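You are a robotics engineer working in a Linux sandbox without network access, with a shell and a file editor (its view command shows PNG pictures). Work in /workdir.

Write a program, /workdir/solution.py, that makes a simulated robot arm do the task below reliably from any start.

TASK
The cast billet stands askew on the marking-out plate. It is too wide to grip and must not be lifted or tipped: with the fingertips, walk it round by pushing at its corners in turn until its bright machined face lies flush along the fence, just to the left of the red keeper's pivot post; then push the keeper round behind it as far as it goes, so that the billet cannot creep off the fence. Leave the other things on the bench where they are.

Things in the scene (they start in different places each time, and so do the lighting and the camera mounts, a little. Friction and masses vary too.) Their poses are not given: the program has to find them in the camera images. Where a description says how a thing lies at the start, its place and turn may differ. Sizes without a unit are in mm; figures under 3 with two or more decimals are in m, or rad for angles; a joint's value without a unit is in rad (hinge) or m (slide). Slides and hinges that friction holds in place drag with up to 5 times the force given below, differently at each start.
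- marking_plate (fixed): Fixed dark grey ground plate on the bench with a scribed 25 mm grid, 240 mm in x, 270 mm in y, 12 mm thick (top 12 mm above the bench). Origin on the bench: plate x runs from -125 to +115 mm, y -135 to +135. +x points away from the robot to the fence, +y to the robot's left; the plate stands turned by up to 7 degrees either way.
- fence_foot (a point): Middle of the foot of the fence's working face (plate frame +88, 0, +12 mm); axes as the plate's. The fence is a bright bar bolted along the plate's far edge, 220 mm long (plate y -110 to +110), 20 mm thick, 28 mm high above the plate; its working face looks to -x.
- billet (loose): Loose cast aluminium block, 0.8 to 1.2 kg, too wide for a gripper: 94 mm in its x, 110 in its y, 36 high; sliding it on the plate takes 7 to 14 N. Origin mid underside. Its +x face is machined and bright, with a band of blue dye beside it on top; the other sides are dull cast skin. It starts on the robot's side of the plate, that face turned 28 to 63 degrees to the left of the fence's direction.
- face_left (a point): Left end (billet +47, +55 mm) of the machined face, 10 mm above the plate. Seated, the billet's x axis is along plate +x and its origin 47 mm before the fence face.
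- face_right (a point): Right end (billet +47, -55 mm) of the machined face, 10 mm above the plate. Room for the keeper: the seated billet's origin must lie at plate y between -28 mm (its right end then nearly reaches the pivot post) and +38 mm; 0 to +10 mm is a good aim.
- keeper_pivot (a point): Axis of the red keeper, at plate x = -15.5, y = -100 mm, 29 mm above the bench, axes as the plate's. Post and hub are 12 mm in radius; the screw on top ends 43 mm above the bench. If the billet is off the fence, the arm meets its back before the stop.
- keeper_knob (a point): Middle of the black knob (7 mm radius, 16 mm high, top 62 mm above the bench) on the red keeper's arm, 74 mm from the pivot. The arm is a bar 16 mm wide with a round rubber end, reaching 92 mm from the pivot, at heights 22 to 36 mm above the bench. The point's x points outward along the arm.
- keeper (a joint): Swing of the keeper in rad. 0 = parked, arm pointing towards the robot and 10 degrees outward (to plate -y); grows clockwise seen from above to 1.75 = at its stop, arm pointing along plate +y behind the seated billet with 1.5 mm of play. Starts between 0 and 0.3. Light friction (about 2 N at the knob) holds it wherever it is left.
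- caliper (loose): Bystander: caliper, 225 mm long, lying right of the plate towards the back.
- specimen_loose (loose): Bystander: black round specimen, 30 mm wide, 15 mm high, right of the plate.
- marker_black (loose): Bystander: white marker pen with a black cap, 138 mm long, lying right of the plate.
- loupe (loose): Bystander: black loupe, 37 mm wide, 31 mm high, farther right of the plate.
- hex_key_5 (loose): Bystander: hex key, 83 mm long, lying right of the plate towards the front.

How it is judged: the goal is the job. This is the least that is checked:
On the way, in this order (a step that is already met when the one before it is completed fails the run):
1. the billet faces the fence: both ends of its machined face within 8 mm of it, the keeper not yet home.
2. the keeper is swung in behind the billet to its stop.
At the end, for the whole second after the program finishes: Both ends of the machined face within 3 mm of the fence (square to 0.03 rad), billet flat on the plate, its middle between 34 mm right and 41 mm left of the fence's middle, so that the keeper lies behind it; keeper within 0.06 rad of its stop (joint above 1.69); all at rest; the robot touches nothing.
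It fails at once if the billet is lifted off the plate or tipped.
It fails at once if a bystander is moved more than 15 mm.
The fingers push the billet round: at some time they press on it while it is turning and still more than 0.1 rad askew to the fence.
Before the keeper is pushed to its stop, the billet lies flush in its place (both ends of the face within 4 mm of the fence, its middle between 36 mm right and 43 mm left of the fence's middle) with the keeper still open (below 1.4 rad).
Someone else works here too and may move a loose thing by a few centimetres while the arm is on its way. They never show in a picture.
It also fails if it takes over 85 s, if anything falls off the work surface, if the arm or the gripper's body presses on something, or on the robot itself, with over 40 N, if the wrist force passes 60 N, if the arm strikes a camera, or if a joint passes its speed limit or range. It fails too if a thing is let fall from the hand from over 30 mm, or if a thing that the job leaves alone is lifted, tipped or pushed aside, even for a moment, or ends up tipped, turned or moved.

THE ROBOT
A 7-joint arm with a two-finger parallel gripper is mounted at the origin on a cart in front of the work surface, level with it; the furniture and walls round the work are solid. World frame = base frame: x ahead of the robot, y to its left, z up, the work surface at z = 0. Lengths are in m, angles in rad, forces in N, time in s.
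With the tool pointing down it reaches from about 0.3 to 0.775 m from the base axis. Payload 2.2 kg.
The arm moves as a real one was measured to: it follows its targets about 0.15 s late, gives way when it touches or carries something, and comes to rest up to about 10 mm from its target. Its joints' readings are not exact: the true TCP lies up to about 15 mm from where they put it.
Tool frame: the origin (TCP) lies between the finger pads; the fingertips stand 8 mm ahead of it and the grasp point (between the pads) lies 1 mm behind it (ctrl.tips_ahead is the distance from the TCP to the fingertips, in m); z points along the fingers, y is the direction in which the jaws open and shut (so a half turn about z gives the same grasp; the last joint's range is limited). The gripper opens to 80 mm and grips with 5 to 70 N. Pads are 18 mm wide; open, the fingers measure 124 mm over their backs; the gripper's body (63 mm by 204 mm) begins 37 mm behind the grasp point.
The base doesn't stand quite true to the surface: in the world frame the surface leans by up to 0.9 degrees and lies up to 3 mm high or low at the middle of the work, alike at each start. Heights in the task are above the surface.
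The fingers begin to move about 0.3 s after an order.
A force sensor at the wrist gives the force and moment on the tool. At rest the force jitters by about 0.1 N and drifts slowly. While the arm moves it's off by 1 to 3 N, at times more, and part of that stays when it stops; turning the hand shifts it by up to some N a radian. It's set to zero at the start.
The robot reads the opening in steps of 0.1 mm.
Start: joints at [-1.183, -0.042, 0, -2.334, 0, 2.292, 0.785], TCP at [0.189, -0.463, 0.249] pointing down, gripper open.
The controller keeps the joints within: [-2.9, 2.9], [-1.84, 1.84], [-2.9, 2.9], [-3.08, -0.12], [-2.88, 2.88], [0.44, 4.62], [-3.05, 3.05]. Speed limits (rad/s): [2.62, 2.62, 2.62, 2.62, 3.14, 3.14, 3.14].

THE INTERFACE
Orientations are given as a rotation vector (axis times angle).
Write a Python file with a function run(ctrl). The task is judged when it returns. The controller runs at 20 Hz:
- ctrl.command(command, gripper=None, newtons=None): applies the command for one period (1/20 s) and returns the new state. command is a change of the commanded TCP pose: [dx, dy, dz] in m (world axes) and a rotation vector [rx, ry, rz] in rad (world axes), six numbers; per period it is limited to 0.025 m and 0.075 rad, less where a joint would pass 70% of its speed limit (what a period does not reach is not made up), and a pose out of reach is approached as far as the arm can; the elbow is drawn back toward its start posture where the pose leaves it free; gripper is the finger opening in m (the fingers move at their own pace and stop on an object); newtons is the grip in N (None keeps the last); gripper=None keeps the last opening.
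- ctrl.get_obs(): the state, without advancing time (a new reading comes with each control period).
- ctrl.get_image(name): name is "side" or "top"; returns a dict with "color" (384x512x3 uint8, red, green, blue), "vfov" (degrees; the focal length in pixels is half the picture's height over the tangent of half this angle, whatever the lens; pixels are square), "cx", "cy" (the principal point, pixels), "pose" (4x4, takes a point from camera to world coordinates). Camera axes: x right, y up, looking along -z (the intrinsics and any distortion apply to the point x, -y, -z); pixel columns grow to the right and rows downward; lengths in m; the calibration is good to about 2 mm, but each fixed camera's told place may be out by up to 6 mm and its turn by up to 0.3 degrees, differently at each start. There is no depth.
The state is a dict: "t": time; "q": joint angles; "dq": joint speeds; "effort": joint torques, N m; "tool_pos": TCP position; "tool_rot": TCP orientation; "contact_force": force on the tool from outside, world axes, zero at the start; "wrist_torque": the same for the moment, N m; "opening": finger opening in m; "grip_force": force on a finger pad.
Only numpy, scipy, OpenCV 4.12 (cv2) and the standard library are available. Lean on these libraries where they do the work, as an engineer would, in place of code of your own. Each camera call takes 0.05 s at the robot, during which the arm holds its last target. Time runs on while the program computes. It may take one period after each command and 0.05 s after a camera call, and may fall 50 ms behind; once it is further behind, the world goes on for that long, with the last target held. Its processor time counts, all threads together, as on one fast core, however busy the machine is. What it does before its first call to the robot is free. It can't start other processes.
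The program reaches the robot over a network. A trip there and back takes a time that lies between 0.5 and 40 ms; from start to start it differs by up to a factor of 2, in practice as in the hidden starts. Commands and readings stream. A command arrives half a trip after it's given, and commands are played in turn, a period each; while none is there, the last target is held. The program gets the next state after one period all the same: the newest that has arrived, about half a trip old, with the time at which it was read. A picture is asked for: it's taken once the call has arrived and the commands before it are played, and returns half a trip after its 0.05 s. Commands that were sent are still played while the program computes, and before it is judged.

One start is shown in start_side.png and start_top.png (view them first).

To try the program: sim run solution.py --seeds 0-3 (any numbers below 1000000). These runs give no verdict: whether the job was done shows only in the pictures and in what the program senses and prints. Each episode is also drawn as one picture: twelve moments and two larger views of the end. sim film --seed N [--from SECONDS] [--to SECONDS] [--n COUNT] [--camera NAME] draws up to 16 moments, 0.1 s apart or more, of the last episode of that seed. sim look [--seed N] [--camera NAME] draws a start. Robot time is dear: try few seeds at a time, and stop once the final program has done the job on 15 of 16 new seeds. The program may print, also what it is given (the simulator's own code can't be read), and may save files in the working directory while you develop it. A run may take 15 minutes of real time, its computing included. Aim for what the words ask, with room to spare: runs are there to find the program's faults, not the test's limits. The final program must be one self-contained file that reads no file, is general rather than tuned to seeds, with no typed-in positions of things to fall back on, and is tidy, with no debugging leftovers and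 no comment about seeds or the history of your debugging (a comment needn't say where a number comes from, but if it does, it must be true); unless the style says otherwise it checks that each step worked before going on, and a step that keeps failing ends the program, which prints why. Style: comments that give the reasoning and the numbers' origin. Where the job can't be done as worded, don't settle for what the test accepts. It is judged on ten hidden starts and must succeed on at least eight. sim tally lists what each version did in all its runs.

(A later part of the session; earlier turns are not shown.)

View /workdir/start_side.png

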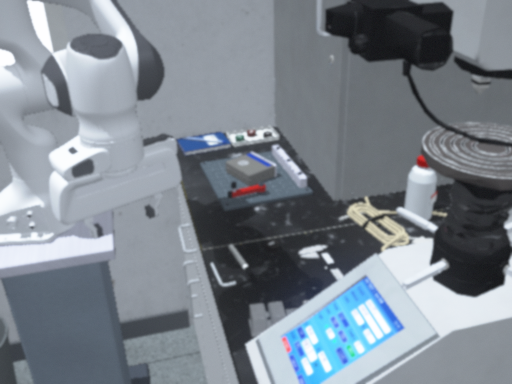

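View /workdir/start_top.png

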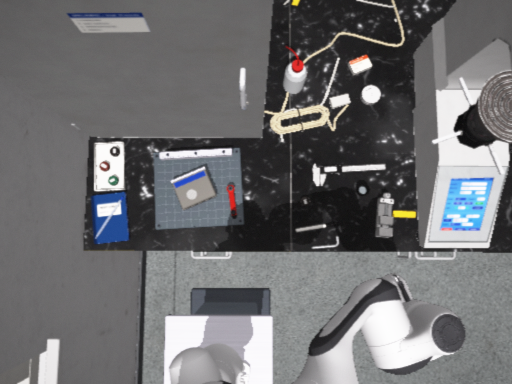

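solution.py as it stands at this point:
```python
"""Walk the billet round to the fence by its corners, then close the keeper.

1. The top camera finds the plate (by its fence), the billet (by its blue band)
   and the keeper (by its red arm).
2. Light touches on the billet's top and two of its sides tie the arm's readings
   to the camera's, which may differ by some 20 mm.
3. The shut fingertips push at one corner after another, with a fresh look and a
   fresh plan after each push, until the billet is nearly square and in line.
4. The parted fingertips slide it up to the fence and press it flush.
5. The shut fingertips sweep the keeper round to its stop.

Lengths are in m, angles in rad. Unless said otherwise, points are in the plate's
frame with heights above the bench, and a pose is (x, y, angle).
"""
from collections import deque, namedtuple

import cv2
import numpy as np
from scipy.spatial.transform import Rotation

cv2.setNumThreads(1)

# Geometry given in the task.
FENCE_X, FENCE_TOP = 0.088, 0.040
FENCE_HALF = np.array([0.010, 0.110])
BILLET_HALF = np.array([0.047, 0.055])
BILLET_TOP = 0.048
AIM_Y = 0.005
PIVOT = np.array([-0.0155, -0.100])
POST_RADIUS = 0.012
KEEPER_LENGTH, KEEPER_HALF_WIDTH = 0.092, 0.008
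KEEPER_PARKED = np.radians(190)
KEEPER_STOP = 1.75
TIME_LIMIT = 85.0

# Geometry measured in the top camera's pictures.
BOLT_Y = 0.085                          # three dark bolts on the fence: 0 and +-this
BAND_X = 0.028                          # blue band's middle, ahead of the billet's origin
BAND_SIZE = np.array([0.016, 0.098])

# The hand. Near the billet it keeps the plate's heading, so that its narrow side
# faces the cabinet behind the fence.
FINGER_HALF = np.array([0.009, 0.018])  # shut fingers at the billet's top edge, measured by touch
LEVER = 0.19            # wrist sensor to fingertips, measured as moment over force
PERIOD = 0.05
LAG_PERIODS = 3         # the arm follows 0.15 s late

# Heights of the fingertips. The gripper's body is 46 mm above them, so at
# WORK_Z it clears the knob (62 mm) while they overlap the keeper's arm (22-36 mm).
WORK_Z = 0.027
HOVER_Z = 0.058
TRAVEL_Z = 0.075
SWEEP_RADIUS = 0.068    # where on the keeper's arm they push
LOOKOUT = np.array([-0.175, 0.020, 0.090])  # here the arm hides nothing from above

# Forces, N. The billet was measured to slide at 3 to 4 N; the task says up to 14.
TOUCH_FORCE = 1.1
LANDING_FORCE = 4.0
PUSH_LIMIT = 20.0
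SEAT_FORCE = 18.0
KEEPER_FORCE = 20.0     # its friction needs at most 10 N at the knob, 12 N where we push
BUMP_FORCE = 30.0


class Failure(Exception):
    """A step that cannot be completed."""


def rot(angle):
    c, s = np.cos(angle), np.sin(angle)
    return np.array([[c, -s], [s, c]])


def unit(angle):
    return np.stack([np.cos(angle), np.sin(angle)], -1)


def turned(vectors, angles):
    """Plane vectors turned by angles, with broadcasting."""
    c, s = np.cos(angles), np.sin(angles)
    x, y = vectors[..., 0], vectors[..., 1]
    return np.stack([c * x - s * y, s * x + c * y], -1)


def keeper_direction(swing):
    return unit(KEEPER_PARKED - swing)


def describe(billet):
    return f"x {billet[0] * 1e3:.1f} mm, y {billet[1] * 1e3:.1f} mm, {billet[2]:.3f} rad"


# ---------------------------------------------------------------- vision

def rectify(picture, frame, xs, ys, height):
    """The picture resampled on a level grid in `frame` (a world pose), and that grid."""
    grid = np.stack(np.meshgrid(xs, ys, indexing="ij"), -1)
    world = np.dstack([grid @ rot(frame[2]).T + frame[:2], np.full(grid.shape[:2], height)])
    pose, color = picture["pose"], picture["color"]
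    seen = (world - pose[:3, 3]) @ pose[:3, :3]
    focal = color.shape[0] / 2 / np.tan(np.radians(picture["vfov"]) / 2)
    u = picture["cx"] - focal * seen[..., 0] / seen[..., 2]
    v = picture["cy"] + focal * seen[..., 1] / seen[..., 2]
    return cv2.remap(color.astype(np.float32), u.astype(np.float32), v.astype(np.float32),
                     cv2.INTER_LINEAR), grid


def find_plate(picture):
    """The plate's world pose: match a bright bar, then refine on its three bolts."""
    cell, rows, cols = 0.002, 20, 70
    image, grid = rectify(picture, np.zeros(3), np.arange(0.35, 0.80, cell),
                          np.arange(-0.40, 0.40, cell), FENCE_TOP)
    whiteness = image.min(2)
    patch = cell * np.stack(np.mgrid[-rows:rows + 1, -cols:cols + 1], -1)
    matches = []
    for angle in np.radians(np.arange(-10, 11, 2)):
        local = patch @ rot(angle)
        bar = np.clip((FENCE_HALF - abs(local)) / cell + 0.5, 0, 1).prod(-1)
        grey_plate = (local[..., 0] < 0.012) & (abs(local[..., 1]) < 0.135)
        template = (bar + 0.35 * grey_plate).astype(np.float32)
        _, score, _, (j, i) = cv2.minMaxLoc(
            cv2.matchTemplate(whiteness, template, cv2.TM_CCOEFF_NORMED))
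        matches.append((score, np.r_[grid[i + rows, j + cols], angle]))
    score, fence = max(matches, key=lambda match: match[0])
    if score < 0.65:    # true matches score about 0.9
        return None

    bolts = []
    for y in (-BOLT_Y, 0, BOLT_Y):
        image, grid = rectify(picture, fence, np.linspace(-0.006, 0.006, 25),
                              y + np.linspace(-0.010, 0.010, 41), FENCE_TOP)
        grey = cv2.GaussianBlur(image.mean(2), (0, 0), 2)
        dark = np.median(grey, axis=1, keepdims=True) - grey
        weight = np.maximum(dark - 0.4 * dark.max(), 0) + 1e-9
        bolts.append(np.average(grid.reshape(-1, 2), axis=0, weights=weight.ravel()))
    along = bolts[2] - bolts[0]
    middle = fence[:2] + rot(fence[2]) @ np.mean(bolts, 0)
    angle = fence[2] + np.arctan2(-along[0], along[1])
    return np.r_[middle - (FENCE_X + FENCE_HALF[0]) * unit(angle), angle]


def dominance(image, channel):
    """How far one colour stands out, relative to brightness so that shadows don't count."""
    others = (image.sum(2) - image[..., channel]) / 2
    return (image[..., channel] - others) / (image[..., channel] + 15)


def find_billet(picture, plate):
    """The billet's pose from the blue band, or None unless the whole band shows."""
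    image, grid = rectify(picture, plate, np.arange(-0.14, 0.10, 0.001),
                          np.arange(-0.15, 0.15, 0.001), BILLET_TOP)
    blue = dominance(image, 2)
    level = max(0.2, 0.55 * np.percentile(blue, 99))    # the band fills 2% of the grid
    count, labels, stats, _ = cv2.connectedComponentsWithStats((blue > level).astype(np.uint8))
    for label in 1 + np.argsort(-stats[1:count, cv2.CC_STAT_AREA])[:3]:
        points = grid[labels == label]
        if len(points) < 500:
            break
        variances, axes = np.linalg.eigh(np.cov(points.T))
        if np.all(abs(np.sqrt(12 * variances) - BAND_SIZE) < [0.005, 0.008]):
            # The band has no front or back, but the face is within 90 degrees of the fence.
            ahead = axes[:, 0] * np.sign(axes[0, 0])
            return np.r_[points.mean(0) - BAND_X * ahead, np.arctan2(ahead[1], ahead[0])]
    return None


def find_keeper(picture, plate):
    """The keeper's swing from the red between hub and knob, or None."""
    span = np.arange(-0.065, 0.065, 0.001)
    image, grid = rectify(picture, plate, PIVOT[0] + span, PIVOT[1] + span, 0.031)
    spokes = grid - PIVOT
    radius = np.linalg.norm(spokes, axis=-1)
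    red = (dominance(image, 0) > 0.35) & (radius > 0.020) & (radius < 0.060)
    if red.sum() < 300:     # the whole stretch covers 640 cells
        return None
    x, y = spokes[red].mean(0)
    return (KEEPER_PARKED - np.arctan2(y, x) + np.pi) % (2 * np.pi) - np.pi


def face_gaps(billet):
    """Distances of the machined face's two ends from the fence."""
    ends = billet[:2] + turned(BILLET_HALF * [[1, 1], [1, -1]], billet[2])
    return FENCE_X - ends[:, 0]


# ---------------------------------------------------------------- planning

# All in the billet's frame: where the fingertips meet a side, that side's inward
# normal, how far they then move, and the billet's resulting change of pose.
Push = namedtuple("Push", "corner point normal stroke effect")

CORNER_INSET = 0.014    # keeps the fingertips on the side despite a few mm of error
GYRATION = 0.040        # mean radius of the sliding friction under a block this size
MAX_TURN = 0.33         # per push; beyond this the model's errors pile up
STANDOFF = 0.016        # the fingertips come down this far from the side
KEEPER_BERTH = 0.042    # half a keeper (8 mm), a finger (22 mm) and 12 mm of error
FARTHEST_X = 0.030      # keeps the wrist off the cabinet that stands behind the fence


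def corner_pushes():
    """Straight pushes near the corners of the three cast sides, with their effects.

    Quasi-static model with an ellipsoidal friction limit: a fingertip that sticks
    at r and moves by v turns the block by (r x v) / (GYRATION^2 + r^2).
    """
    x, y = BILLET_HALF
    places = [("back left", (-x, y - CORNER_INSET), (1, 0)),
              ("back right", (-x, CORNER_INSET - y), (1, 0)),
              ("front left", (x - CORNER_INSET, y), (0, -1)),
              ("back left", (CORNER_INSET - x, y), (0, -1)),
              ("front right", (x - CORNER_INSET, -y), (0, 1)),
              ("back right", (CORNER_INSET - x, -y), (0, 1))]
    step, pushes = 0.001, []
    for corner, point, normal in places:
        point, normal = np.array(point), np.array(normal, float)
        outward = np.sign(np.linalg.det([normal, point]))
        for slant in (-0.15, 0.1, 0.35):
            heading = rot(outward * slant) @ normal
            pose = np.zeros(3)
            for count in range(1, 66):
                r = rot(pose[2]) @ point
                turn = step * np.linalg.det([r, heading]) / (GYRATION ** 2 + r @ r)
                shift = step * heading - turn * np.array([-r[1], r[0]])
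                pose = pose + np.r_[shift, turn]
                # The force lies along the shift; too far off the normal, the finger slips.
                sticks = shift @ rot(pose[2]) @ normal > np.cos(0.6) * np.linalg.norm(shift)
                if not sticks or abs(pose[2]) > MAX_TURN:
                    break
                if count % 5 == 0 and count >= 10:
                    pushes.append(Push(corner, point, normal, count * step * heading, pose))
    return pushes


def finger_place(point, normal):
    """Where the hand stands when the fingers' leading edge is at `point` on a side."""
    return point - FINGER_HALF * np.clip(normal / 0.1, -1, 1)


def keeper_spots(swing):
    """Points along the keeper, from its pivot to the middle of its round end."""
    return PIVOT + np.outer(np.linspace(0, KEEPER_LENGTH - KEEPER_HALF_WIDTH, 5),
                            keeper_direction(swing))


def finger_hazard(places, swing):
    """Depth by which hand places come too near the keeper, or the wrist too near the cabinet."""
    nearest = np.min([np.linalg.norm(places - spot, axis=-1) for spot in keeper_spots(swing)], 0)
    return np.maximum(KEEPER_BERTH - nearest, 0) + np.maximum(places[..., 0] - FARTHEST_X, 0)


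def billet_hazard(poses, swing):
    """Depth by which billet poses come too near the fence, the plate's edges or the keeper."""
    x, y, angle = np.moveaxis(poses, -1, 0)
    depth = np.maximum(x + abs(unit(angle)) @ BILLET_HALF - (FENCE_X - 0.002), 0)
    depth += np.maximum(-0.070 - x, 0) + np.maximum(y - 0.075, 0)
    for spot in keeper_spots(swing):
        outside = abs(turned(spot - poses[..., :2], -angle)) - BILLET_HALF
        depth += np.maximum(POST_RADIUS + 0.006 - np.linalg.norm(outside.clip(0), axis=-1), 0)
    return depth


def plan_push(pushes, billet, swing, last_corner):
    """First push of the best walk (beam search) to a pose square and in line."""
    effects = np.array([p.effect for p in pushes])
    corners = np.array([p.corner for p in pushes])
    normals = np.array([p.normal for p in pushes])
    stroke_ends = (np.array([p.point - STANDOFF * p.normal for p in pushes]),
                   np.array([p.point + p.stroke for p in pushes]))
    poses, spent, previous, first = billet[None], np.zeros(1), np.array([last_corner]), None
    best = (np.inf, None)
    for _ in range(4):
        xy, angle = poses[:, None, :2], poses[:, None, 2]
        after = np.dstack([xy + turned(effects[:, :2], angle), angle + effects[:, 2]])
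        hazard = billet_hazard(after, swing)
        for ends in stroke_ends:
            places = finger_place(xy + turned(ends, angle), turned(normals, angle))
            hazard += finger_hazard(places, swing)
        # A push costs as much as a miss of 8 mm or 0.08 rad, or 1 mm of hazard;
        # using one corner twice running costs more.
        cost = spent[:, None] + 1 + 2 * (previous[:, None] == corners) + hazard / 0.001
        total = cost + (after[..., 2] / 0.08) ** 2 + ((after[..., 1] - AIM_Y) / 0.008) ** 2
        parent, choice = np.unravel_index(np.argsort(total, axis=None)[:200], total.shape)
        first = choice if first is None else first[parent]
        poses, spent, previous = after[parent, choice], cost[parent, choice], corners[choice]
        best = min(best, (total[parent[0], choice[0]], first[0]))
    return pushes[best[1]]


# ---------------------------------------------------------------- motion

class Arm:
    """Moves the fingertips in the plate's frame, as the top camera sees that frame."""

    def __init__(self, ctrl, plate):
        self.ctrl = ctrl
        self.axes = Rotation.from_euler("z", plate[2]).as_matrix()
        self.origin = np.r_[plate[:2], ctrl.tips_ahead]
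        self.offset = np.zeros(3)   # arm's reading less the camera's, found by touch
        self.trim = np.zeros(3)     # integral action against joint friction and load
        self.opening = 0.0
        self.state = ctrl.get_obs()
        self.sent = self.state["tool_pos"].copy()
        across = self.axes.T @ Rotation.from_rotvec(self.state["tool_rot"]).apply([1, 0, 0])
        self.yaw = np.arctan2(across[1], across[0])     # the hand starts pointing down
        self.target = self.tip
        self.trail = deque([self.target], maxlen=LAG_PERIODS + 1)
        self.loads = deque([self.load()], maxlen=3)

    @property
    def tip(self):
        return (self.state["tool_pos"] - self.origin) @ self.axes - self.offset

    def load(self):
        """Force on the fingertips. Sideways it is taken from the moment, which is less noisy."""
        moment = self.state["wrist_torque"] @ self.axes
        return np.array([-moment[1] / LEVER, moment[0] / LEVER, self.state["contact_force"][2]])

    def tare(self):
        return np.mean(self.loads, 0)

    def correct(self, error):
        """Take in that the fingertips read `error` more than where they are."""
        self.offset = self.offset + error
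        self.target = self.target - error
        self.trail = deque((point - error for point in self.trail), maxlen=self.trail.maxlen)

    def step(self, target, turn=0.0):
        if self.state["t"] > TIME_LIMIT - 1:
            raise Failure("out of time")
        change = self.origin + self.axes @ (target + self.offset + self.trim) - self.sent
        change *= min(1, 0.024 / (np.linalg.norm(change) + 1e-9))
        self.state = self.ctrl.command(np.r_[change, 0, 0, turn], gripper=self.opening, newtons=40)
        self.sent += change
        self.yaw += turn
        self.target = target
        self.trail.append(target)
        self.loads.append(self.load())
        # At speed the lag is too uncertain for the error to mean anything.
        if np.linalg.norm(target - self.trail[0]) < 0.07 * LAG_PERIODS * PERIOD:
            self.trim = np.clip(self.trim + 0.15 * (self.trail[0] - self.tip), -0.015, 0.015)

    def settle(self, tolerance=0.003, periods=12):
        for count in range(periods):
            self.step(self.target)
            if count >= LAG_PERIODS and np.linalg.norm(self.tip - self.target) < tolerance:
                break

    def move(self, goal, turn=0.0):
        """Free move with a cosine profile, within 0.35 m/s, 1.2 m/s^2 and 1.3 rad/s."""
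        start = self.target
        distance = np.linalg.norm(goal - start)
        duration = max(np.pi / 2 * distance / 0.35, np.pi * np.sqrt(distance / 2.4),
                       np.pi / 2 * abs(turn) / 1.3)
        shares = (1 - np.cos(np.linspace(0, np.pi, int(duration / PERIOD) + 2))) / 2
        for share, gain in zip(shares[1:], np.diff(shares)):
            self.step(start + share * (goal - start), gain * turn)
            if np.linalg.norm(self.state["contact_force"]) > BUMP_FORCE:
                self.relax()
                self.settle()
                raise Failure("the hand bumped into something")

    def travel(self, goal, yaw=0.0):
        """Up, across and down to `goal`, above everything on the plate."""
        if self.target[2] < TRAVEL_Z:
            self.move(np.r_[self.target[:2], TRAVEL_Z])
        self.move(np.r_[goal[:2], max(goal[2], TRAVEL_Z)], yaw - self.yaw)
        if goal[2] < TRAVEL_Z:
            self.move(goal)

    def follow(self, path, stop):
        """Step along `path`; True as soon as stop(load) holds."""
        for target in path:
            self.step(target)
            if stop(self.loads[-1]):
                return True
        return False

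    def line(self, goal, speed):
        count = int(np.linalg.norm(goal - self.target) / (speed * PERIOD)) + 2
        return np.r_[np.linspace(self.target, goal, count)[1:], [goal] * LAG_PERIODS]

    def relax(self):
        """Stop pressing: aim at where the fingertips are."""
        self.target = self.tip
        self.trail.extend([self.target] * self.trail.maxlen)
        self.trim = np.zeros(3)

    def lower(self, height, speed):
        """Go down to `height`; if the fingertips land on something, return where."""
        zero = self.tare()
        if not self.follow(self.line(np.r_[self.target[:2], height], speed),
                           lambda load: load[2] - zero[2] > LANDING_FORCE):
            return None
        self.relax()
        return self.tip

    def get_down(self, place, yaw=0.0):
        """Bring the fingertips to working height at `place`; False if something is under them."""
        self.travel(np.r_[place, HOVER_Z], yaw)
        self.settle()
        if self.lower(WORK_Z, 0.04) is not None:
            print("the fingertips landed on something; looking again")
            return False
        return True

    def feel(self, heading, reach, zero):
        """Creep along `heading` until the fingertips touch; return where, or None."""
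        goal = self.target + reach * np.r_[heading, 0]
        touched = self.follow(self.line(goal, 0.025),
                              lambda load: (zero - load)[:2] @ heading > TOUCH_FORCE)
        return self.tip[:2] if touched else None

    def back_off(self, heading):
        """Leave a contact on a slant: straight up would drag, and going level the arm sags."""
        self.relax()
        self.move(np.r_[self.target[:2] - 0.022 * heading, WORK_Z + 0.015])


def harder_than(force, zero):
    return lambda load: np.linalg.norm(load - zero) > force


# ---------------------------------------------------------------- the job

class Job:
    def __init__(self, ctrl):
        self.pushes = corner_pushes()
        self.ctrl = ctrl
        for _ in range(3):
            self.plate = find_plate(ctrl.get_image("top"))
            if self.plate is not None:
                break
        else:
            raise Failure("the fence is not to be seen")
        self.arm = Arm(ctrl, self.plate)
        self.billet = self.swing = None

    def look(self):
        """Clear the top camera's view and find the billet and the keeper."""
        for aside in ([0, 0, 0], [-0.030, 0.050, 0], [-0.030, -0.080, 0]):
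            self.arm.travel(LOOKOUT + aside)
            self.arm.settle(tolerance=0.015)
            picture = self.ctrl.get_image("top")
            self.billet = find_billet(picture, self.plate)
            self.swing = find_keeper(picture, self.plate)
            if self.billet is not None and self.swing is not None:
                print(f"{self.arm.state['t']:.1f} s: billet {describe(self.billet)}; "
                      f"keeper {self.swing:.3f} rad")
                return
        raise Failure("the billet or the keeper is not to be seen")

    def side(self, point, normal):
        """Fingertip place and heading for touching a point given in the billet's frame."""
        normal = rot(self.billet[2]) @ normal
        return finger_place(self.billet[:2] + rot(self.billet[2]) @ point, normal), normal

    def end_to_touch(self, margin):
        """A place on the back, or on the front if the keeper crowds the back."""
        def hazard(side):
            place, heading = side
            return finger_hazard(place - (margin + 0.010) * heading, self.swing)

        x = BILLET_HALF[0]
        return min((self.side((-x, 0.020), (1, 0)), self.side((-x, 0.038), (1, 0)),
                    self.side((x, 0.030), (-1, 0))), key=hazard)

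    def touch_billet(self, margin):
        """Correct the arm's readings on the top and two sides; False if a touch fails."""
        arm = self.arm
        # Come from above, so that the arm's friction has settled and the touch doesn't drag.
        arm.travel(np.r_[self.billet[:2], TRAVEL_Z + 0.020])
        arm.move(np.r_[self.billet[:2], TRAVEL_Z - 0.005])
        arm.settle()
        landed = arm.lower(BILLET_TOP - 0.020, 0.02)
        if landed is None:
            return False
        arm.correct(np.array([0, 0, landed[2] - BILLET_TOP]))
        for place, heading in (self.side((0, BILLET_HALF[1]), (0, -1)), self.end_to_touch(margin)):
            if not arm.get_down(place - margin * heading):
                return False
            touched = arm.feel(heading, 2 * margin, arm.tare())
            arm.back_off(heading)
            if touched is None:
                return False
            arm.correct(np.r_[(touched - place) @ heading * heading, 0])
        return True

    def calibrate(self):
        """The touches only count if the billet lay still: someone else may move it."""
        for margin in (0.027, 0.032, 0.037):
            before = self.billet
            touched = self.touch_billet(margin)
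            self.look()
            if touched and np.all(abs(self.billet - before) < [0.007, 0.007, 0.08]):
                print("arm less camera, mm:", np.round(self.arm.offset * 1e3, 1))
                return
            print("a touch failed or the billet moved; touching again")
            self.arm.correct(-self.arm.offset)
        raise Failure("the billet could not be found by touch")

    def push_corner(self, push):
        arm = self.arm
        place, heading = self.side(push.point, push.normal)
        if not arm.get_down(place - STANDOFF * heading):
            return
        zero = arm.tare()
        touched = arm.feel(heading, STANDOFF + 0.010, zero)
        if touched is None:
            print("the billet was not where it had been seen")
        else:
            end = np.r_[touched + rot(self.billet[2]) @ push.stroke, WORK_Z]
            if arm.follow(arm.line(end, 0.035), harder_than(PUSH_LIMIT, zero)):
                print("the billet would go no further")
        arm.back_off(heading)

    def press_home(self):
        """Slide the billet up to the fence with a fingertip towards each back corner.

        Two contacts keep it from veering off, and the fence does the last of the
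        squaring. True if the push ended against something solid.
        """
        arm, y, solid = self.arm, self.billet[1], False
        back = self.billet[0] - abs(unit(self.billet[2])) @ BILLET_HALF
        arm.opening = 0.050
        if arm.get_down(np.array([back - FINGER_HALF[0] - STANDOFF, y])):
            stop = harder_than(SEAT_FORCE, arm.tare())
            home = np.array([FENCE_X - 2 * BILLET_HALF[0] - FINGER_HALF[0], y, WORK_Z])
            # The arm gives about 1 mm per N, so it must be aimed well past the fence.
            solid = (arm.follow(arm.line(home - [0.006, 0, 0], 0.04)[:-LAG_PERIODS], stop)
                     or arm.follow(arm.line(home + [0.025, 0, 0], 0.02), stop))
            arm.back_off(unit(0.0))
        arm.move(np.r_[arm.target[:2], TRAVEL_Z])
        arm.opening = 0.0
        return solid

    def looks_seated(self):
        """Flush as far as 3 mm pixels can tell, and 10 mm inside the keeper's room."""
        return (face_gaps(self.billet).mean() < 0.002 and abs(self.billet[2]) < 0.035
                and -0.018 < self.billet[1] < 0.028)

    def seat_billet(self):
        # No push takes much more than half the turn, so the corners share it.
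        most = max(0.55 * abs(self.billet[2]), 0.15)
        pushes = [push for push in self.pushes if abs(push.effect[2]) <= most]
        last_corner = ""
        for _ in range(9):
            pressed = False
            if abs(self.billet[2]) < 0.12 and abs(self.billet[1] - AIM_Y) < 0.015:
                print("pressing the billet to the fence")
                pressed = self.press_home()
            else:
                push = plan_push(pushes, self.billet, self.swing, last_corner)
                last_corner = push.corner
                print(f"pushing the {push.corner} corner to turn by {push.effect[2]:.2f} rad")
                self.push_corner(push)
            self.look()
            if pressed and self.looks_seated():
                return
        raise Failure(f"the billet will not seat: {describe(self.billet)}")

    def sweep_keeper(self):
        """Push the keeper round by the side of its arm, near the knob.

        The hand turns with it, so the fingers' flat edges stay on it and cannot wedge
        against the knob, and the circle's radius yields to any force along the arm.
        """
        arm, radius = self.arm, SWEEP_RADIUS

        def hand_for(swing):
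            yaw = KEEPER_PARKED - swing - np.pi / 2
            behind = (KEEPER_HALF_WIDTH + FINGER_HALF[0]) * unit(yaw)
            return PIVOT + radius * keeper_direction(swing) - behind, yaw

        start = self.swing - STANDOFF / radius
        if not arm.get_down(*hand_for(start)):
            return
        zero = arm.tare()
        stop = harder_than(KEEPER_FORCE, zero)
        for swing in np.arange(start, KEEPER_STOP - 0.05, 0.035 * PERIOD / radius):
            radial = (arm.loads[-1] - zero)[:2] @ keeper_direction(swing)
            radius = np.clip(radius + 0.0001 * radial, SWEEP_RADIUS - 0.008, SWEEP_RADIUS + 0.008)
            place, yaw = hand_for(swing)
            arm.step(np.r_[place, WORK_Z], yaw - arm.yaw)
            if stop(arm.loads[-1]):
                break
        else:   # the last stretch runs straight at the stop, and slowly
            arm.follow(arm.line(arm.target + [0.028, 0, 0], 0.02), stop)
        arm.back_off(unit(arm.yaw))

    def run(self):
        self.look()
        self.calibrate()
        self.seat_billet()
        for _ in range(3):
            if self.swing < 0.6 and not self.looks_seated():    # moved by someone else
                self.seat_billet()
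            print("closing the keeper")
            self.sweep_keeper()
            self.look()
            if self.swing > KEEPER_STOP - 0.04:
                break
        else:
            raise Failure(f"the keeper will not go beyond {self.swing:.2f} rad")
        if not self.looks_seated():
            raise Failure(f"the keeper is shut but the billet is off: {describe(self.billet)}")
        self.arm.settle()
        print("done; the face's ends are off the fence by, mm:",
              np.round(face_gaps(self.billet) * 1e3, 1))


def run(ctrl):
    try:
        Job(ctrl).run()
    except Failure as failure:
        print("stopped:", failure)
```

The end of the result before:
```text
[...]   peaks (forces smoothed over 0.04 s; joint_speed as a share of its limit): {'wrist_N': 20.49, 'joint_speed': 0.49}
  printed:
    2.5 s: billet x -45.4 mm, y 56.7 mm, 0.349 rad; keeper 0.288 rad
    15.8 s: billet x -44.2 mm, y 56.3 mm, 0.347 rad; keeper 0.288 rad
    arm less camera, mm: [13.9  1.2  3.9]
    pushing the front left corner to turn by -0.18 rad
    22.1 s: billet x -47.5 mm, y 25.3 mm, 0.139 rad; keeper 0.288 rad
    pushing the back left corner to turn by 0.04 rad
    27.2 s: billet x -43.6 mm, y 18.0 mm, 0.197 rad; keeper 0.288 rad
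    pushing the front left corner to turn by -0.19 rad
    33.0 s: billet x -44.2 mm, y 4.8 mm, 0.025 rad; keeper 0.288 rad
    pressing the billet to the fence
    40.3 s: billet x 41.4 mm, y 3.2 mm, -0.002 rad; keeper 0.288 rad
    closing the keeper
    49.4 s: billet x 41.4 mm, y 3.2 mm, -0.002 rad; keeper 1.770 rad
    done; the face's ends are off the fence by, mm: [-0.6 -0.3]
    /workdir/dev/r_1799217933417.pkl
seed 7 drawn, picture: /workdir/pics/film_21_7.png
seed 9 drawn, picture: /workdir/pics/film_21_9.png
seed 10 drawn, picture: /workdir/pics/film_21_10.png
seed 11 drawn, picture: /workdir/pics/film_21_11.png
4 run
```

```bash
cd /workdir; sed -i 's/^SEAT_FORCE = 18.0/SEAT_FORCE = 20.0/; s/^KEEPER_FORCE = 20.0/KEEPER_FORCE = 22.0/' solution.py; sim film --seed 9 --from 10 --to 52 --n 12 --camera top; cat solution.py
```

View /workdir/pics/film_21_9.png

```text
picture: /workdir/pics/part_0_9.png
"""Walk the billet round to the fence by its corners, then close the keeper.

1. The top camera finds the plate (by its fence), the billet (by its blue band)
   and the keeper (by its red arm).
2. Light touches on the billet's top and two of its sides tie the arm's readings
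   to the camera's, which may differ by some 20 mm.
3. The shut fingertips push at one corner after another, with a fresh look and a
   fresh plan after each push, until the billet is nearly square and in line.
4. The parted fingertips slide it up to the fence and press it flush.
5. The shut fingertips sweep the keeper round to its stop.

Lengths are in m, angles in rad. Unless said otherwise, points are in the plate's
frame with heights above the bench, and a pose is (x, y, angle).
"""
from collections import deque, namedtuple

import cv2
import numpy as np
from scipy.spatial.transform import Rotation

cv2.setNumThreads(1)

# Geometry given in the task.
FENCE_X, FENCE_TOP = 0.088, 0.040
FENCE_HALF = np.array([0.010, 0.110])
BILLET_HALF = np.array([0.047, 0.055])
BILLET_TOP = 0.048
AIM_Y = 0.005
PIVOT = np.array([-0.0155, -0.100])
POST_RADIUS = 0.012
KEEPER_LENGTH, KEEPER_HALF_WIDTH = 0.092, 0.008
KEEPER_PARKED = np.radians(190)
KEEPER_STOP = 1.75
TIME_LIMIT = 85.0

# Geometry measured in the top camera's pictures.
BOLT_Y = 0.085                          # three dark bolts on the fence: 0 and +-this
BAND_X = 0.028                          # blue band's middle, ahead of the billet's origin
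BAND_SIZE = np.array([0.016, 0.098])

# The hand. Near the billet it keeps the plate's heading, so that its narrow side
# faces the cabinet behind the fence.
FINGER_HALF = np.array([0.009, 0.018])  # shut fingers at the billet's top edge, measured by touch
LEVER = 0.19            # wrist sensor to fingertips, measured as moment over force
PERIOD = 0.05
LAG_PERIODS = 3         # the arm follows 0.15 s late

# Heights of the fingertips. The gripper's body is 46 mm above them, so at
# WORK_Z it clears the knob (62 mm) while they overlap the keeper's arm (22-36 mm).
WORK_Z = 0.027
HOVER_Z = 0.058
TRAVEL_Z = 0.075
SWEEP_RADIUS = 0.068    # where on the keeper's arm they push
LOOKOUT = np.array([-0.175, 0.020, 0.090])  # here the arm hides nothing from above

# Forces, N. The billet was measured to slide at 3 to 4 N; the task says up to 14.
TOUCH_FORCE = 1.1
LANDING_FORCE = 4.0
PUSH_LIMIT = 20.0
SEAT_FORCE = 20.0
KEEPER_FORCE = 22.0     # its friction needs at most 10 N at the knob, 12 N where we push
BUMP_FORCE = 30.0


class Failure(Exception):
    """A step that cannot be completed."""


def rot(angle):
    c, s = np.cos(angle), np.sin(angle)
    return np.array([[c, -s], [s, c]])


def unit(angle):
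    return np.stack([np.cos(angle), np.sin(angle)], -1)


def turned(vectors, angles):
    """Plane vectors turned by angles, with broadcasting."""
    c, s = np.cos(angles), np.sin(angles)
    x, y = vectors[..., 0], vectors[..., 1]
    return np.stack([c * x - s * y, s * x + c * y], -1)


def keeper_direction(swing):
    return unit(KEEPER_PARKED - swing)


def describe(billet):
    return f"x {billet[0] * 1e3:.1f} mm, y {billet[1] * 1e3:.1f} mm, {billet[2]:.3f} rad"


# ---------------------------------------------------------------- vision

def rectify(picture, frame, xs, ys, height):
    """The picture resampled on a level grid in `frame` (a world pose), and that grid."""
    grid = np.stack(np.meshgrid(xs, ys, indexing="ij"), -1)
    world = np.dstack([grid @ rot(frame[2]).T + frame[:2], np.full(grid.shape[:2], height)])
    pose, color = picture["pose"], picture["color"]
    seen = (world - pose[:3, 3]) @ pose[:3, :3]
    focal = color.shape[0] / 2 / np.tan(np.radians(picture["vfov"]) / 2)
    u = picture["cx"] - focal * seen[..., 0] / seen[..., 2]
    v = picture["cy"] + focal * seen[..., 1] / seen[..., 2]
    return cv2.remap(color.astype(np.float32), u.astype(np.float32), v.astype(np.float32),
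                     cv2.INTER_LINEAR), grid


def find_plate(picture):
    """The plate's world pose: match a bright bar, then refine on its three bolts."""
    cell, rows, cols = 0.002, 20, 70
    image, grid = rectify(picture, np.zeros(3), np.arange(0.35, 0.80, cell),
                          np.arange(-0.40, 0.40, cell), FENCE_TOP)
    whiteness = image.min(2)
    patch = cell * np.stack(np.mgrid[-rows:rows + 1, -cols:cols + 1], -1)
    matches = []
    for angle in np.radians(np.arange(-10, 11, 2)):
        local = patch @ rot(angle)
        bar = np.clip((FENCE_HALF - abs(local)) / cell + 0.5, 0, 1).prod(-1)
        grey_plate = (local[..., 0] < 0.012) & (abs(local[..., 1]) < 0.135)
        template = (bar + 0.35 * grey_plate).astype(np.float32)
        _, score, _, (j, i) = cv2.minMaxLoc(
            cv2.matchTemplate(whiteness, template, cv2.TM_CCOEFF_NORMED))
        matches.append((score, np.r_[grid[i + rows, j + cols], angle]))
    score, fence = max(matches, key=lambda match: match[0])
    if score < 0.65:    # true matches score about 0.9
        return None

    bolts = []
    for y in (-BOLT_Y, 0, BOLT_Y):
        image, grid = rectify(picture, fence, np.linspace(-0.006, 0.006, 25),
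                              y + np.linspace(-0.010, 0.010, 41), FENCE_TOP)
        grey = cv2.GaussianBlur(image.mean(2), (0, 0), 2)
        dark = np.median(grey, axis=1, keepdims=True) - grey
        weight = np.maximum(dark - 0.4 * dark.max(), 0) + 1e-9
        bolts.append(np.average(grid.reshape(-1, 2), axis=0, weights=weight.ravel()))
    along = bolts[2] - bolts[0]
    middle = fence[:2] + rot(fence[2]) @ np.mean(bolts, 0)
    angle = fence[2] + np.arctan2(-along[0], along[1])
    return np.r_[middle - (FENCE_X + FENCE_HALF[0]) * unit(angle), angle]


def dominance(image, channel):
    """How far one colour stands out, relative to brightness so that shadows don't count."""
    others = (image.sum(2) - image[..., channel]) / 2
    return (image[..., channel] - others) / (image[..., channel] + 15)


def find_billet(picture, plate):
    """The billet's pose from the blue band, or None unless the whole band shows."""
    image, grid = rectify(picture, plate, np.arange(-0.14, 0.10, 0.001),
                          np.arange(-0.15, 0.15, 0.001), BILLET_TOP)
    blue = dominance(image, 2)
    level = max(0.2, 0.55 * np.percentile(blue, 99))    # the band fills 2% of the grid
    count, labels, stats, _ = cv2.connectedComponentsWithStats((blue > level).astype(np.uint8))
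    for label in 1 + np.argsort(-stats[1:count, cv2.CC_STAT_AREA])[:3]:
        points = grid[labels == label]
        if len(points) < 500:
            break
        variances, axes = np.linalg.eigh(np.cov(points.T))
        if np.all(abs(np.sqrt(12 * variances) - BAND_SIZE) < [0.005, 0.008]):
            # The band has no front or back, but the face is within 90 degrees of the fence.
            ahead = axes[:, 0] * np.sign(axes[0, 0])
            return np.r_[points.mean(0) - BAND_X * ahead, np.arctan2(ahead[1], ahead[0])]
    return None


def find_keeper(picture, plate):
    """The keeper's swing from the red between hub and knob, or None."""
    span = np.arange(-0.065, 0.065, 0.001)
    image, grid = rectify(picture, plate, PIVOT[0] + span, PIVOT[1] + span, 0.031)
    spokes = grid - PIVOT
    radius = np.linalg.norm(spokes, axis=-1)
    red = (dominance(image, 0) > 0.35) & (radius > 0.020) & (radius < 0.060)
    if red.sum() < 300:     # the whole stretch covers 640 cells
        return None
    x, y = spokes[red].mean(0)
    return (KEEPER_PARKED - np.arctan2(y, x) + np.pi) % (2 * np.pi) - np.pi


def face_gaps(billet):
    """Distances of the machined face's two ends from the fence."""
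    ends = billet[:2] + turned(BILLET_HALF * [[1, 1], [1, -1]], billet[2])
    return FENCE_X - ends[:, 0]


# ---------------------------------------------------------------- planning

# All in the billet's frame: where the fingertips meet a side, that side's inward
# normal, how far they then move, and the billet's resulting change of pose.
Push = namedtuple("Push", "corner point normal stroke effect")

CORNER_INSET = 0.014    # keeps the fingertips on the side despite a few mm of error
GYRATION = 0.040        # mean radius of the sliding friction under a block this size
MAX_TURN = 0.33         # per push; beyond this the model's errors pile up
STANDOFF = 0.016        # the fingertips come down this far from the side
KEEPER_BERTH = 0.042    # half a keeper (8 mm), a finger (22 mm) and 12 mm of error
FARTHEST_X = 0.030      # keeps the wrist off the cabinet that stands behind the fence


def corner_pushes():
    """Straight pushes near the corners of the three cast sides, with their effects.

    Quasi-static model with an ellipsoidal friction limit: a fingertip that sticks
    at r and moves by v turns the block by (r x v) / (GYRATION^2 + r^2).
    """
    x, y = BILLET_HALF
    places = [("back left", (-x, y - CORNER_INSET), (1, 0)),
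              ("back right", (-x, CORNER_INSET - y), (1, 0)),
              ("front left", (x - CORNER_INSET, y), (0, -1)),
              ("back left", (CORNER_INSET - x, y), (0, -1)),
              ("front right", (x - CORNER_INSET, -y), (0, 1)),
              ("back right", (CORNER_INSET - x, -y), (0, 1))]
    step, pushes = 0.001, []
    for corner, point, normal in places:
        point, normal = np.array(point), np.array(normal, float)
        outward = np.sign(np.linalg.det([normal, point]))
        for slant in (-0.15, 0.1, 0.35):
            heading = rot(outward * slant) @ normal
            pose = np.zeros(3)
            for count in range(1, 66):
                r = rot(pose[2]) @ point
                turn = step * np.linalg.det([r, heading]) / (GYRATION ** 2 + r @ r)
                shift = step * heading - turn * np.array([-r[1], r[0]])
                pose = pose + np.r_[shift, turn]
                # The force lies along the shift; too far off the normal, the finger slips.
                sticks = shift @ rot(pose[2]) @ normal > np.cos(0.6) * np.linalg.norm(shift)
                if not sticks or abs(pose[2]) > MAX_TURN:
                    break
                if count % 5 == 0 and count >= 10:
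                    pushes.append(Push(corner, point, normal, count * step * heading, pose))
    return pushes


def finger_place(point, normal):
    """Where the hand stands when the fingers' leading edge is at `point` on a side."""
    return point - FINGER_HALF * np.clip(normal / 0.1, -1, 1)


def keeper_spots(swing):
    """Points along the keeper, from its pivot to the middle of its round end."""
    return PIVOT + np.outer(np.linspace(0, KEEPER_LENGTH - KEEPER_HALF_WIDTH, 5),
                            keeper_direction(swing))


def finger_hazard(places, swing):
    """Depth by which hand places come too near the keeper, or the wrist too near the cabinet."""
    nearest = np.min([np.linalg.norm(places - spot, axis=-1) for spot in keeper_spots(swing)], 0)
    return np.maximum(KEEPER_BERTH - nearest, 0) + np.maximum(places[..., 0] - FARTHEST_X, 0)


def billet_hazard(poses, swing):
    """Depth by which billet poses come too near the fence, the plate's edges or the keeper."""
    x, y, angle = np.moveaxis(poses, -1, 0)
    depth = np.maximum(x + abs(unit(angle)) @ BILLET_HALF - (FENCE_X - 0.002), 0)
    depth += np.maximum(-0.070 - x, 0) + np.maximum(y - 0.075, 0)
    for spot in keeper_spots(swing):
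        outside = abs(turned(spot - poses[..., :2], -angle)) - BILLET_HALF
        depth += np.maximum(POST_RADIUS + 0.006 - np.linalg.norm(outside.clip(0), axis=-1), 0)
    return depth


def plan_push(pushes, billet, swing, last_corner):
    """First push of the best walk (beam search) to a pose square and in line."""
    effects = np.array([p.effect for p in pushes])
    corners = np.array([p.corner for p in pushes])
    normals = np.array([p.normal for p in pushes])
    stroke_ends = (np.array([p.point - STANDOFF * p.normal for p in pushes]),
                   np.array([p.point + p.stroke for p in pushes]))
    poses, spent, previous, first = billet[None], np.zeros(1), np.array([last_corner]), None
    best = (np.inf, None)
    for _ in range(4):
        xy, angle = poses[:, None, :2], poses[:, None, 2]
        after = np.dstack([xy + turned(effects[:, :2], angle), angle + effects[:, 2]])
        hazard = billet_hazard(after, swing)
        for ends in stroke_ends:
            places = finger_place(xy + turned(ends, angle), turned(normals, angle))
            hazard += finger_hazard(places, swing)
        # A push costs as much as a miss of 8 mm or 0.08 rad, or 1 mm of hazard;
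        # using one corner twice running costs more.
        cost = spent[:, None] + 1 + 2 * (previous[:, None] == corners) + hazard / 0.001
        total = cost + (after[..., 2] / 0.08) ** 2 + ((after[..., 1] - AIM_Y) / 0.008) ** 2
        parent, choice = np.unravel_index(np.argsort(total, axis=None)[:200], total.shape)
        first = choice if first is None else first[parent]
        poses, spent, previous = after[parent, choice], cost[parent, choice], corners[choice]
        best = min(best, (total[parent[0], choice[0]], first[0]))
    return pushes[best[1]]


# ---------------------------------------------------------------- motion

class Arm:
    """Moves the fingertips in the plate's frame, as the top camera sees that frame."""

    def __init__(self, ctrl, plate):
        self.ctrl = ctrl
        self.axes = Rotation.from_euler("z", plate[2]).as_matrix()
        self.origin = np.r_[plate[:2], ctrl.tips_ahead]
        self.offset = np.zeros(3)   # arm's reading less the camera's, found by touch
        self.trim = np.zeros(3)     # integral action against joint friction and load
        self.opening = 0.0
        self.state = ctrl.get_obs()
        self.sent = self.state["tool_pos"].copy()
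        across = self.axes.T @ Rotation.from_rotvec(self.state["tool_rot"]).apply([1, 0, 0])
        self.yaw = np.arctan2(across[1], across[0])     # the hand starts pointing down
        self.target = self.tip
        self.trail = deque([self.target], maxlen=LAG_PERIODS + 1)
        self.loads = deque([self.load()], maxlen=3)

    @property
    def tip(self):
        return (self.state["tool_pos"] - self.origin) @ self.axes - self.offset

    def load(self):
        """Force on the fingertips. Sideways it is taken from the moment, which is less noisy."""
        moment = self.state["wrist_torque"] @ self.axes
        return np.array([-moment[1] / LEVER, moment[0] / LEVER, self.state["contact_force"][2]])

    def tare(self):
        return np.mean(self.loads, 0)

    def correct(self, error):
        """Take in that the fingertips read `error` more than where they are."""
        self.offset = self.offset + error
        self.target = self.target - error
        self.trail = deque((point - error for point in self.trail), maxlen=self.trail.maxlen)

    def step(self, target, turn=0.0):
        if self.state["t"] > TIME_LIMIT - 1:
            raise Failure("out of time")
        change = self.origin + self.axes @ (target + self.offset + self.trim) - self.sent
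        change *= min(1, 0.024 / (np.linalg.norm(change) + 1e-9))
        self.state = self.ctrl.command(np.r_[change, 0, 0, turn], gripper=self.opening, newtons=40)
        self.sent += change
        self.yaw += turn
        self.target = target
        self.trail.append(target)
        self.loads.append(self.load())
        # At speed the lag is too uncertain for the error to mean anything.
        if np.linalg.norm(target - self.trail[0]) < 0.07 * LAG_PERIODS * PERIOD:
            self.trim = np.clip(self.trim + 0.15 * (self.trail[0] - self.tip), -0.015, 0.015)

    def settle(self, tolerance=0.003, periods=12):
        for count in range(periods):
            self.step(self.target)
            if count >= LAG_PERIODS and np.linalg.norm(self.tip - self.target) < tolerance:
                break

    def move(self, goal, turn=0.0):
        """Free move with a cosine profile, within 0.35 m/s, 1.2 m/s^2 and 1.3 rad/s."""
        start = self.target
        distance = np.linalg.norm(goal - start)
        duration = max(np.pi / 2 * distance / 0.35, np.pi * np.sqrt(distance / 2.4),
                       np.pi / 2 * abs(turn) / 1.3)
        shares = (1 - np.cos(np.linspace(0, np.pi, int(duration / PERIOD) + 2))) / 2
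        for share, gain in zip(shares[1:], np.diff(shares)):
            self.step(start + share * (goal - start), gain * turn)
            if np.linalg.norm(self.state["contact_force"]) > BUMP_FORCE:
                self.relax()
                self.settle()
                raise Failure("the hand bumped into something")

    def travel(self, goal, yaw=0.0):
        """Up, across and down to `goal`, above everything on the plate."""
        if self.target[2] < TRAVEL_Z:
            self.move(np.r_[self.target[:2], TRAVEL_Z])
        self.move(np.r_[goal[:2], max(goal[2], TRAVEL_Z)], yaw - self.yaw)
        if goal[2] < TRAVEL_Z:
            self.move(goal)

    def follow(self, path, stop):
        """Step along `path`; True as soon as stop(load) holds."""
        for target in path:
            self.step(target)
            if stop(self.loads[-1]):
                return True
        return False

    def line(self, goal, speed):
        count = int(np.linalg.norm(goal - self.target) / (speed * PERIOD)) + 2
        return np.r_[np.linspace(self.target, goal, count)[1:], [goal] * LAG_PERIODS]

    def relax(self):
        """Stop pressing: aim at where the fingertips are."""
        self.target = self.tip
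        self.trail.extend([self.target] * self.trail.maxlen)
        self.trim = np.zeros(3)

    def lower(self, height, speed):
        """Go down to `height`; if the fingertips land on something, return where."""
        zero = self.tare()
        if not self.follow(self.line(np.r_[self.target[:2], height], speed),
                           lambda load: load[2] - zero[2] > LANDING_FORCE):
            return None
        self.relax()
        return self.tip

    def get_down(self, place, yaw=0.0):
        """Bring the fingertips to working height at `place`; False if something is under them."""
        self.travel(np.r_[place, HOVER_Z], yaw)
        self.settle()
        if self.lower(WORK_Z, 0.04) is not None:
            print("the fingertips landed on something; looking again")
            return False
        return True

    def feel(self, heading, reach, zero):
        """Creep along `heading` until the fingertips touch; return where, or None."""
        goal = self.target + reach * np.r_[heading, 0]
        touched = self.follow(self.line(goal, 0.025),
                              lambda load: (zero - load)[:2] @ heading > TOUCH_FORCE)
        return self.tip[:2] if touched else None

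    def back_off(self, heading):
        """Leave a contact on a slant: straight up would drag, and going level the arm sags."""
        self.relax()
        self.move(np.r_[self.target[:2] - 0.022 * heading, WORK_Z + 0.015])


def harder_than(force, zero):
    return lambda load: np.linalg.norm(load - zero) > force


# ---------------------------------------------------------------- the job

class Job:
    def __init__(self, ctrl):
        self.pushes = corner_pushes()
        self.ctrl = ctrl
        for _ in range(3):
            self.plate = find_plate(ctrl.get_image("top"))
            if self.plate is not None:
                break
        else:
            raise Failure("the fence is not to be seen")
        self.arm = Arm(ctrl, self.plate)
        self.billet = self.swing = None

    def look(self):
        """Clear the top camera's view and find the billet and the keeper."""
        for aside in ([0, 0, 0], [-0.030, 0.050, 0], [-0.030, -0.080, 0]):
            self.arm.travel(LOOKOUT + aside)
            self.arm.settle(tolerance=0.015)
            picture = self.ctrl.get_image("top")
            self.billet = find_billet(picture, self.plate)
            self.swing = find_keeper(picture, self.plate)
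            if self.billet is not None and self.swing is not None:
                print(f"{self.arm.state['t']:.1f} s: billet {describe(self.billet)}; "
                      f"keeper {self.swing:.3f} rad")
                return
        raise Failure("the billet or the keeper is not to be seen")

    def side(self, point, normal):
        """Fingertip place and heading for touching a point given in the billet's frame."""
        normal = rot(self.billet[2]) @ normal
        return finger_place(self.billet[:2] + rot(self.billet[2]) @ point, normal), normal

    def end_to_touch(self, margin):
        """A place on the back, or on the front if the keeper crowds the back."""
        def hazard(side):
            place, heading = side
            return finger_hazard(place - (margin + 0.010) * heading, self.swing)

        x = BILLET_HALF[0]
        return min((self.side((-x, 0.020), (1, 0)), self.side((-x, 0.038), (1, 0)),
                    self.side((x, 0.030), (-1, 0))), key=hazard)

    def touch_billet(self, margin):
        """Correct the arm's readings on the top and two sides; False if a touch fails."""
        arm = self.arm
        # Come from above, so that the arm's friction has settled and the touch doesn't drag.
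        arm.travel(np.r_[self.billet[:2], TRAVEL_Z + 0.020])
        arm.move(np.r_[self.billet[:2], TRAVEL_Z - 0.005])
        arm.settle()
        landed = arm.lower(BILLET_TOP - 0.020, 0.02)
        if landed is None:
            return False
        arm.correct(np.array([0, 0, landed[2] - BILLET_TOP]))
        for place, heading in (self.side((0, BILLET_HALF[1]), (0, -1)), self.end_to_touch(margin)):
            if not arm.get_down(place - margin * heading):
                return False
            touched = arm.feel(heading, 2 * margin, arm.tare())
            arm.back_off(heading)
            if touched is None:
                return False
            arm.correct(np.r_[(touched - place) @ heading * heading, 0])
        return True

    def calibrate(self):
        """The touches only count if the billet lay still: someone else may move it."""
        for margin in (0.027, 0.032, 0.037):
            before = self.billet
            touched = self.touch_billet(margin)
            self.look()
            if touched and np.all(abs(self.billet - before) < [0.007, 0.007, 0.08]):
                print("arm less camera, mm:", np.round(self.arm.offset * 1e3, 1))
                return
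            print("a touch failed or the billet moved; touching again")
            self.arm.correct(-self.arm.offset)
        raise Failure("the billet could not be found by touch")

    def push_corner(self, push):
        arm = self.arm
        place, heading = self.side(push.point, push.normal)
        if not arm.get_down(place - STANDOFF * heading):
            return
        zero = arm.tare()
        touched = arm.feel(heading, STANDOFF + 0.010, zero)
        if touched is None:
            print("the billet was not where it had been seen")
        else:
            end = np.r_[touched + rot(self.billet[2]) @ push.stroke, WORK_Z]
            if arm.follow(arm.line(end, 0.035), harder_than(PUSH_LIMIT, zero)):
                print("the billet would go no further")
        arm.back_off(heading)

    def press_home(self):
        """Slide the billet up to the fence with a fingertip towards each back corner.

        Two contacts keep it from veering off, and the fence does the last of the
        squaring. True if the push ended against something solid.
        """
        arm, y, solid = self.arm, self.billet[1], False
        back = self.billet[0] - abs(unit(self.billet[2])) @ BILLET_HALF
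        arm.opening = 0.050
        if arm.get_down(np.array([back - FINGER_HALF[0] - STANDOFF, y])):
            stop = harder_than(SEAT_FORCE, arm.tare())
            home = np.array([FENCE_X - 2 * BILLET_HALF[0] - FINGER_HALF[0], y, WORK_Z])
            # The arm gives about 1 mm per N, so it must be aimed well past the fence.
            solid = (arm.follow(arm.line(home - [0.006, 0, 0], 0.04)[:-LAG_PERIODS], stop)
                     or arm.follow(arm.line(home + [0.025, 0, 0], 0.02), stop))
            arm.back_off(unit(0.0))
        arm.move(np.r_[arm.target[:2], TRAVEL_Z])
        arm.opening = 0.0
        return solid

    def looks_seated(self):
        """Flush as far as 3 mm pixels can tell, and 10 mm inside the keeper's room."""
        return (face_gaps(self.billet).mean() < 0.002 and abs(self.billet[2]) < 0.035
                and -0.018 < self.billet[1] < 0.028)

    def seat_billet(self):
        # No push takes much more than half the turn, so the corners share it.
        most = max(0.55 * abs(self.billet[2]), 0.15)
        pushes = [push for push in self.pushes if abs(push.effect[2]) <= most]
        last_corner = ""
        for _ in range(9):
            pressed = False
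            if abs(self.billet[2]) < 0.12 and abs(self.billet[1] - AIM_Y) < 0.015:
                print("pressing the billet to the fence")
                pressed = self.press_home()
            else:
                push = plan_push(pushes, self.billet, self.swing, last_corner)
                last_corner = push.corner
                print(f"pushing the {push.corner} corner to turn by {push.effect[2]:.2f} rad")
                self.push_corner(push)
            self.look()
            if pressed and self.looks_seated():
                return
        raise Failure(f"the billet will not seat: {describe(self.billet)}")

    def sweep_keeper(self):
        """Push the keeper round by the side of its arm, near the knob.

        The hand turns with it, so the fingers' flat edges stay on it and cannot wedge
        against the knob, and the circle's radius yields to any force along the arm.
        """
        arm, radius = self.arm, SWEEP_RADIUS

        def hand_for(swing):
            yaw = KEEPER_PARKED - swing - np.pi / 2
            behind = (KEEPER_HALF_WIDTH + FINGER_HALF[0]) * unit(yaw)
            return PIVOT + radius * keeper_direction(swing) - behind, yaw

        start = self.swing - STANDOFF / radius
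        if not arm.get_down(*hand_for(start)):
            return
        zero = arm.tare()
        stop = harder_than(KEEPER_FORCE, zero)
        for swing in np.arange(start, KEEPER_STOP - 0.05, 0.035 * PERIOD / radius):
            radial = (arm.loads[-1] - zero)[:2] @ keeper_direction(swing)
            radius = np.clip(radius + 0.0001 * radial, SWEEP_RADIUS - 0.008, SWEEP_RADIUS + 0.008)
            place, yaw = hand_for(swing)
            arm.step(np.r_[place, WORK_Z], yaw - arm.yaw)
            if stop(arm.loads[-1]):
                break
        else:   # the last stretch runs straight at the stop, and slowly
            arm.follow(arm.line(arm.target + [0.028, 0, 0], 0.02), stop)
        arm.back_off(unit(arm.yaw))

    def run(self):
        self.look()
        self.calibrate()
        self.seat_billet()
        for _ in range(3):
            if self.swing < 0.6 and not self.looks_seated():    # moved by someone else
                self.seat_billet()
            print("closing the keeper")
            self.sweep_keeper()
            self.look()
            if self.swing > KEEPER_STOP - 0.04:
                break
        else:
            raise Failure(f"the keeper will not go beyond {self.swing:.2f} rad")
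        if not self.looks_seated():
            raise Failure(f"the keeper is shut but the billet is off: {describe(self.billet)}")
        self.arm.settle()
        print("done; the face's ends are off the fence by, mm:",
              np.round(face_gaps(self.billet) * 1e3, 1))


def run(ctrl):
    try:
        Job(ctrl).run()
    except Failure as failure:
        print("stopped:", failure)
```

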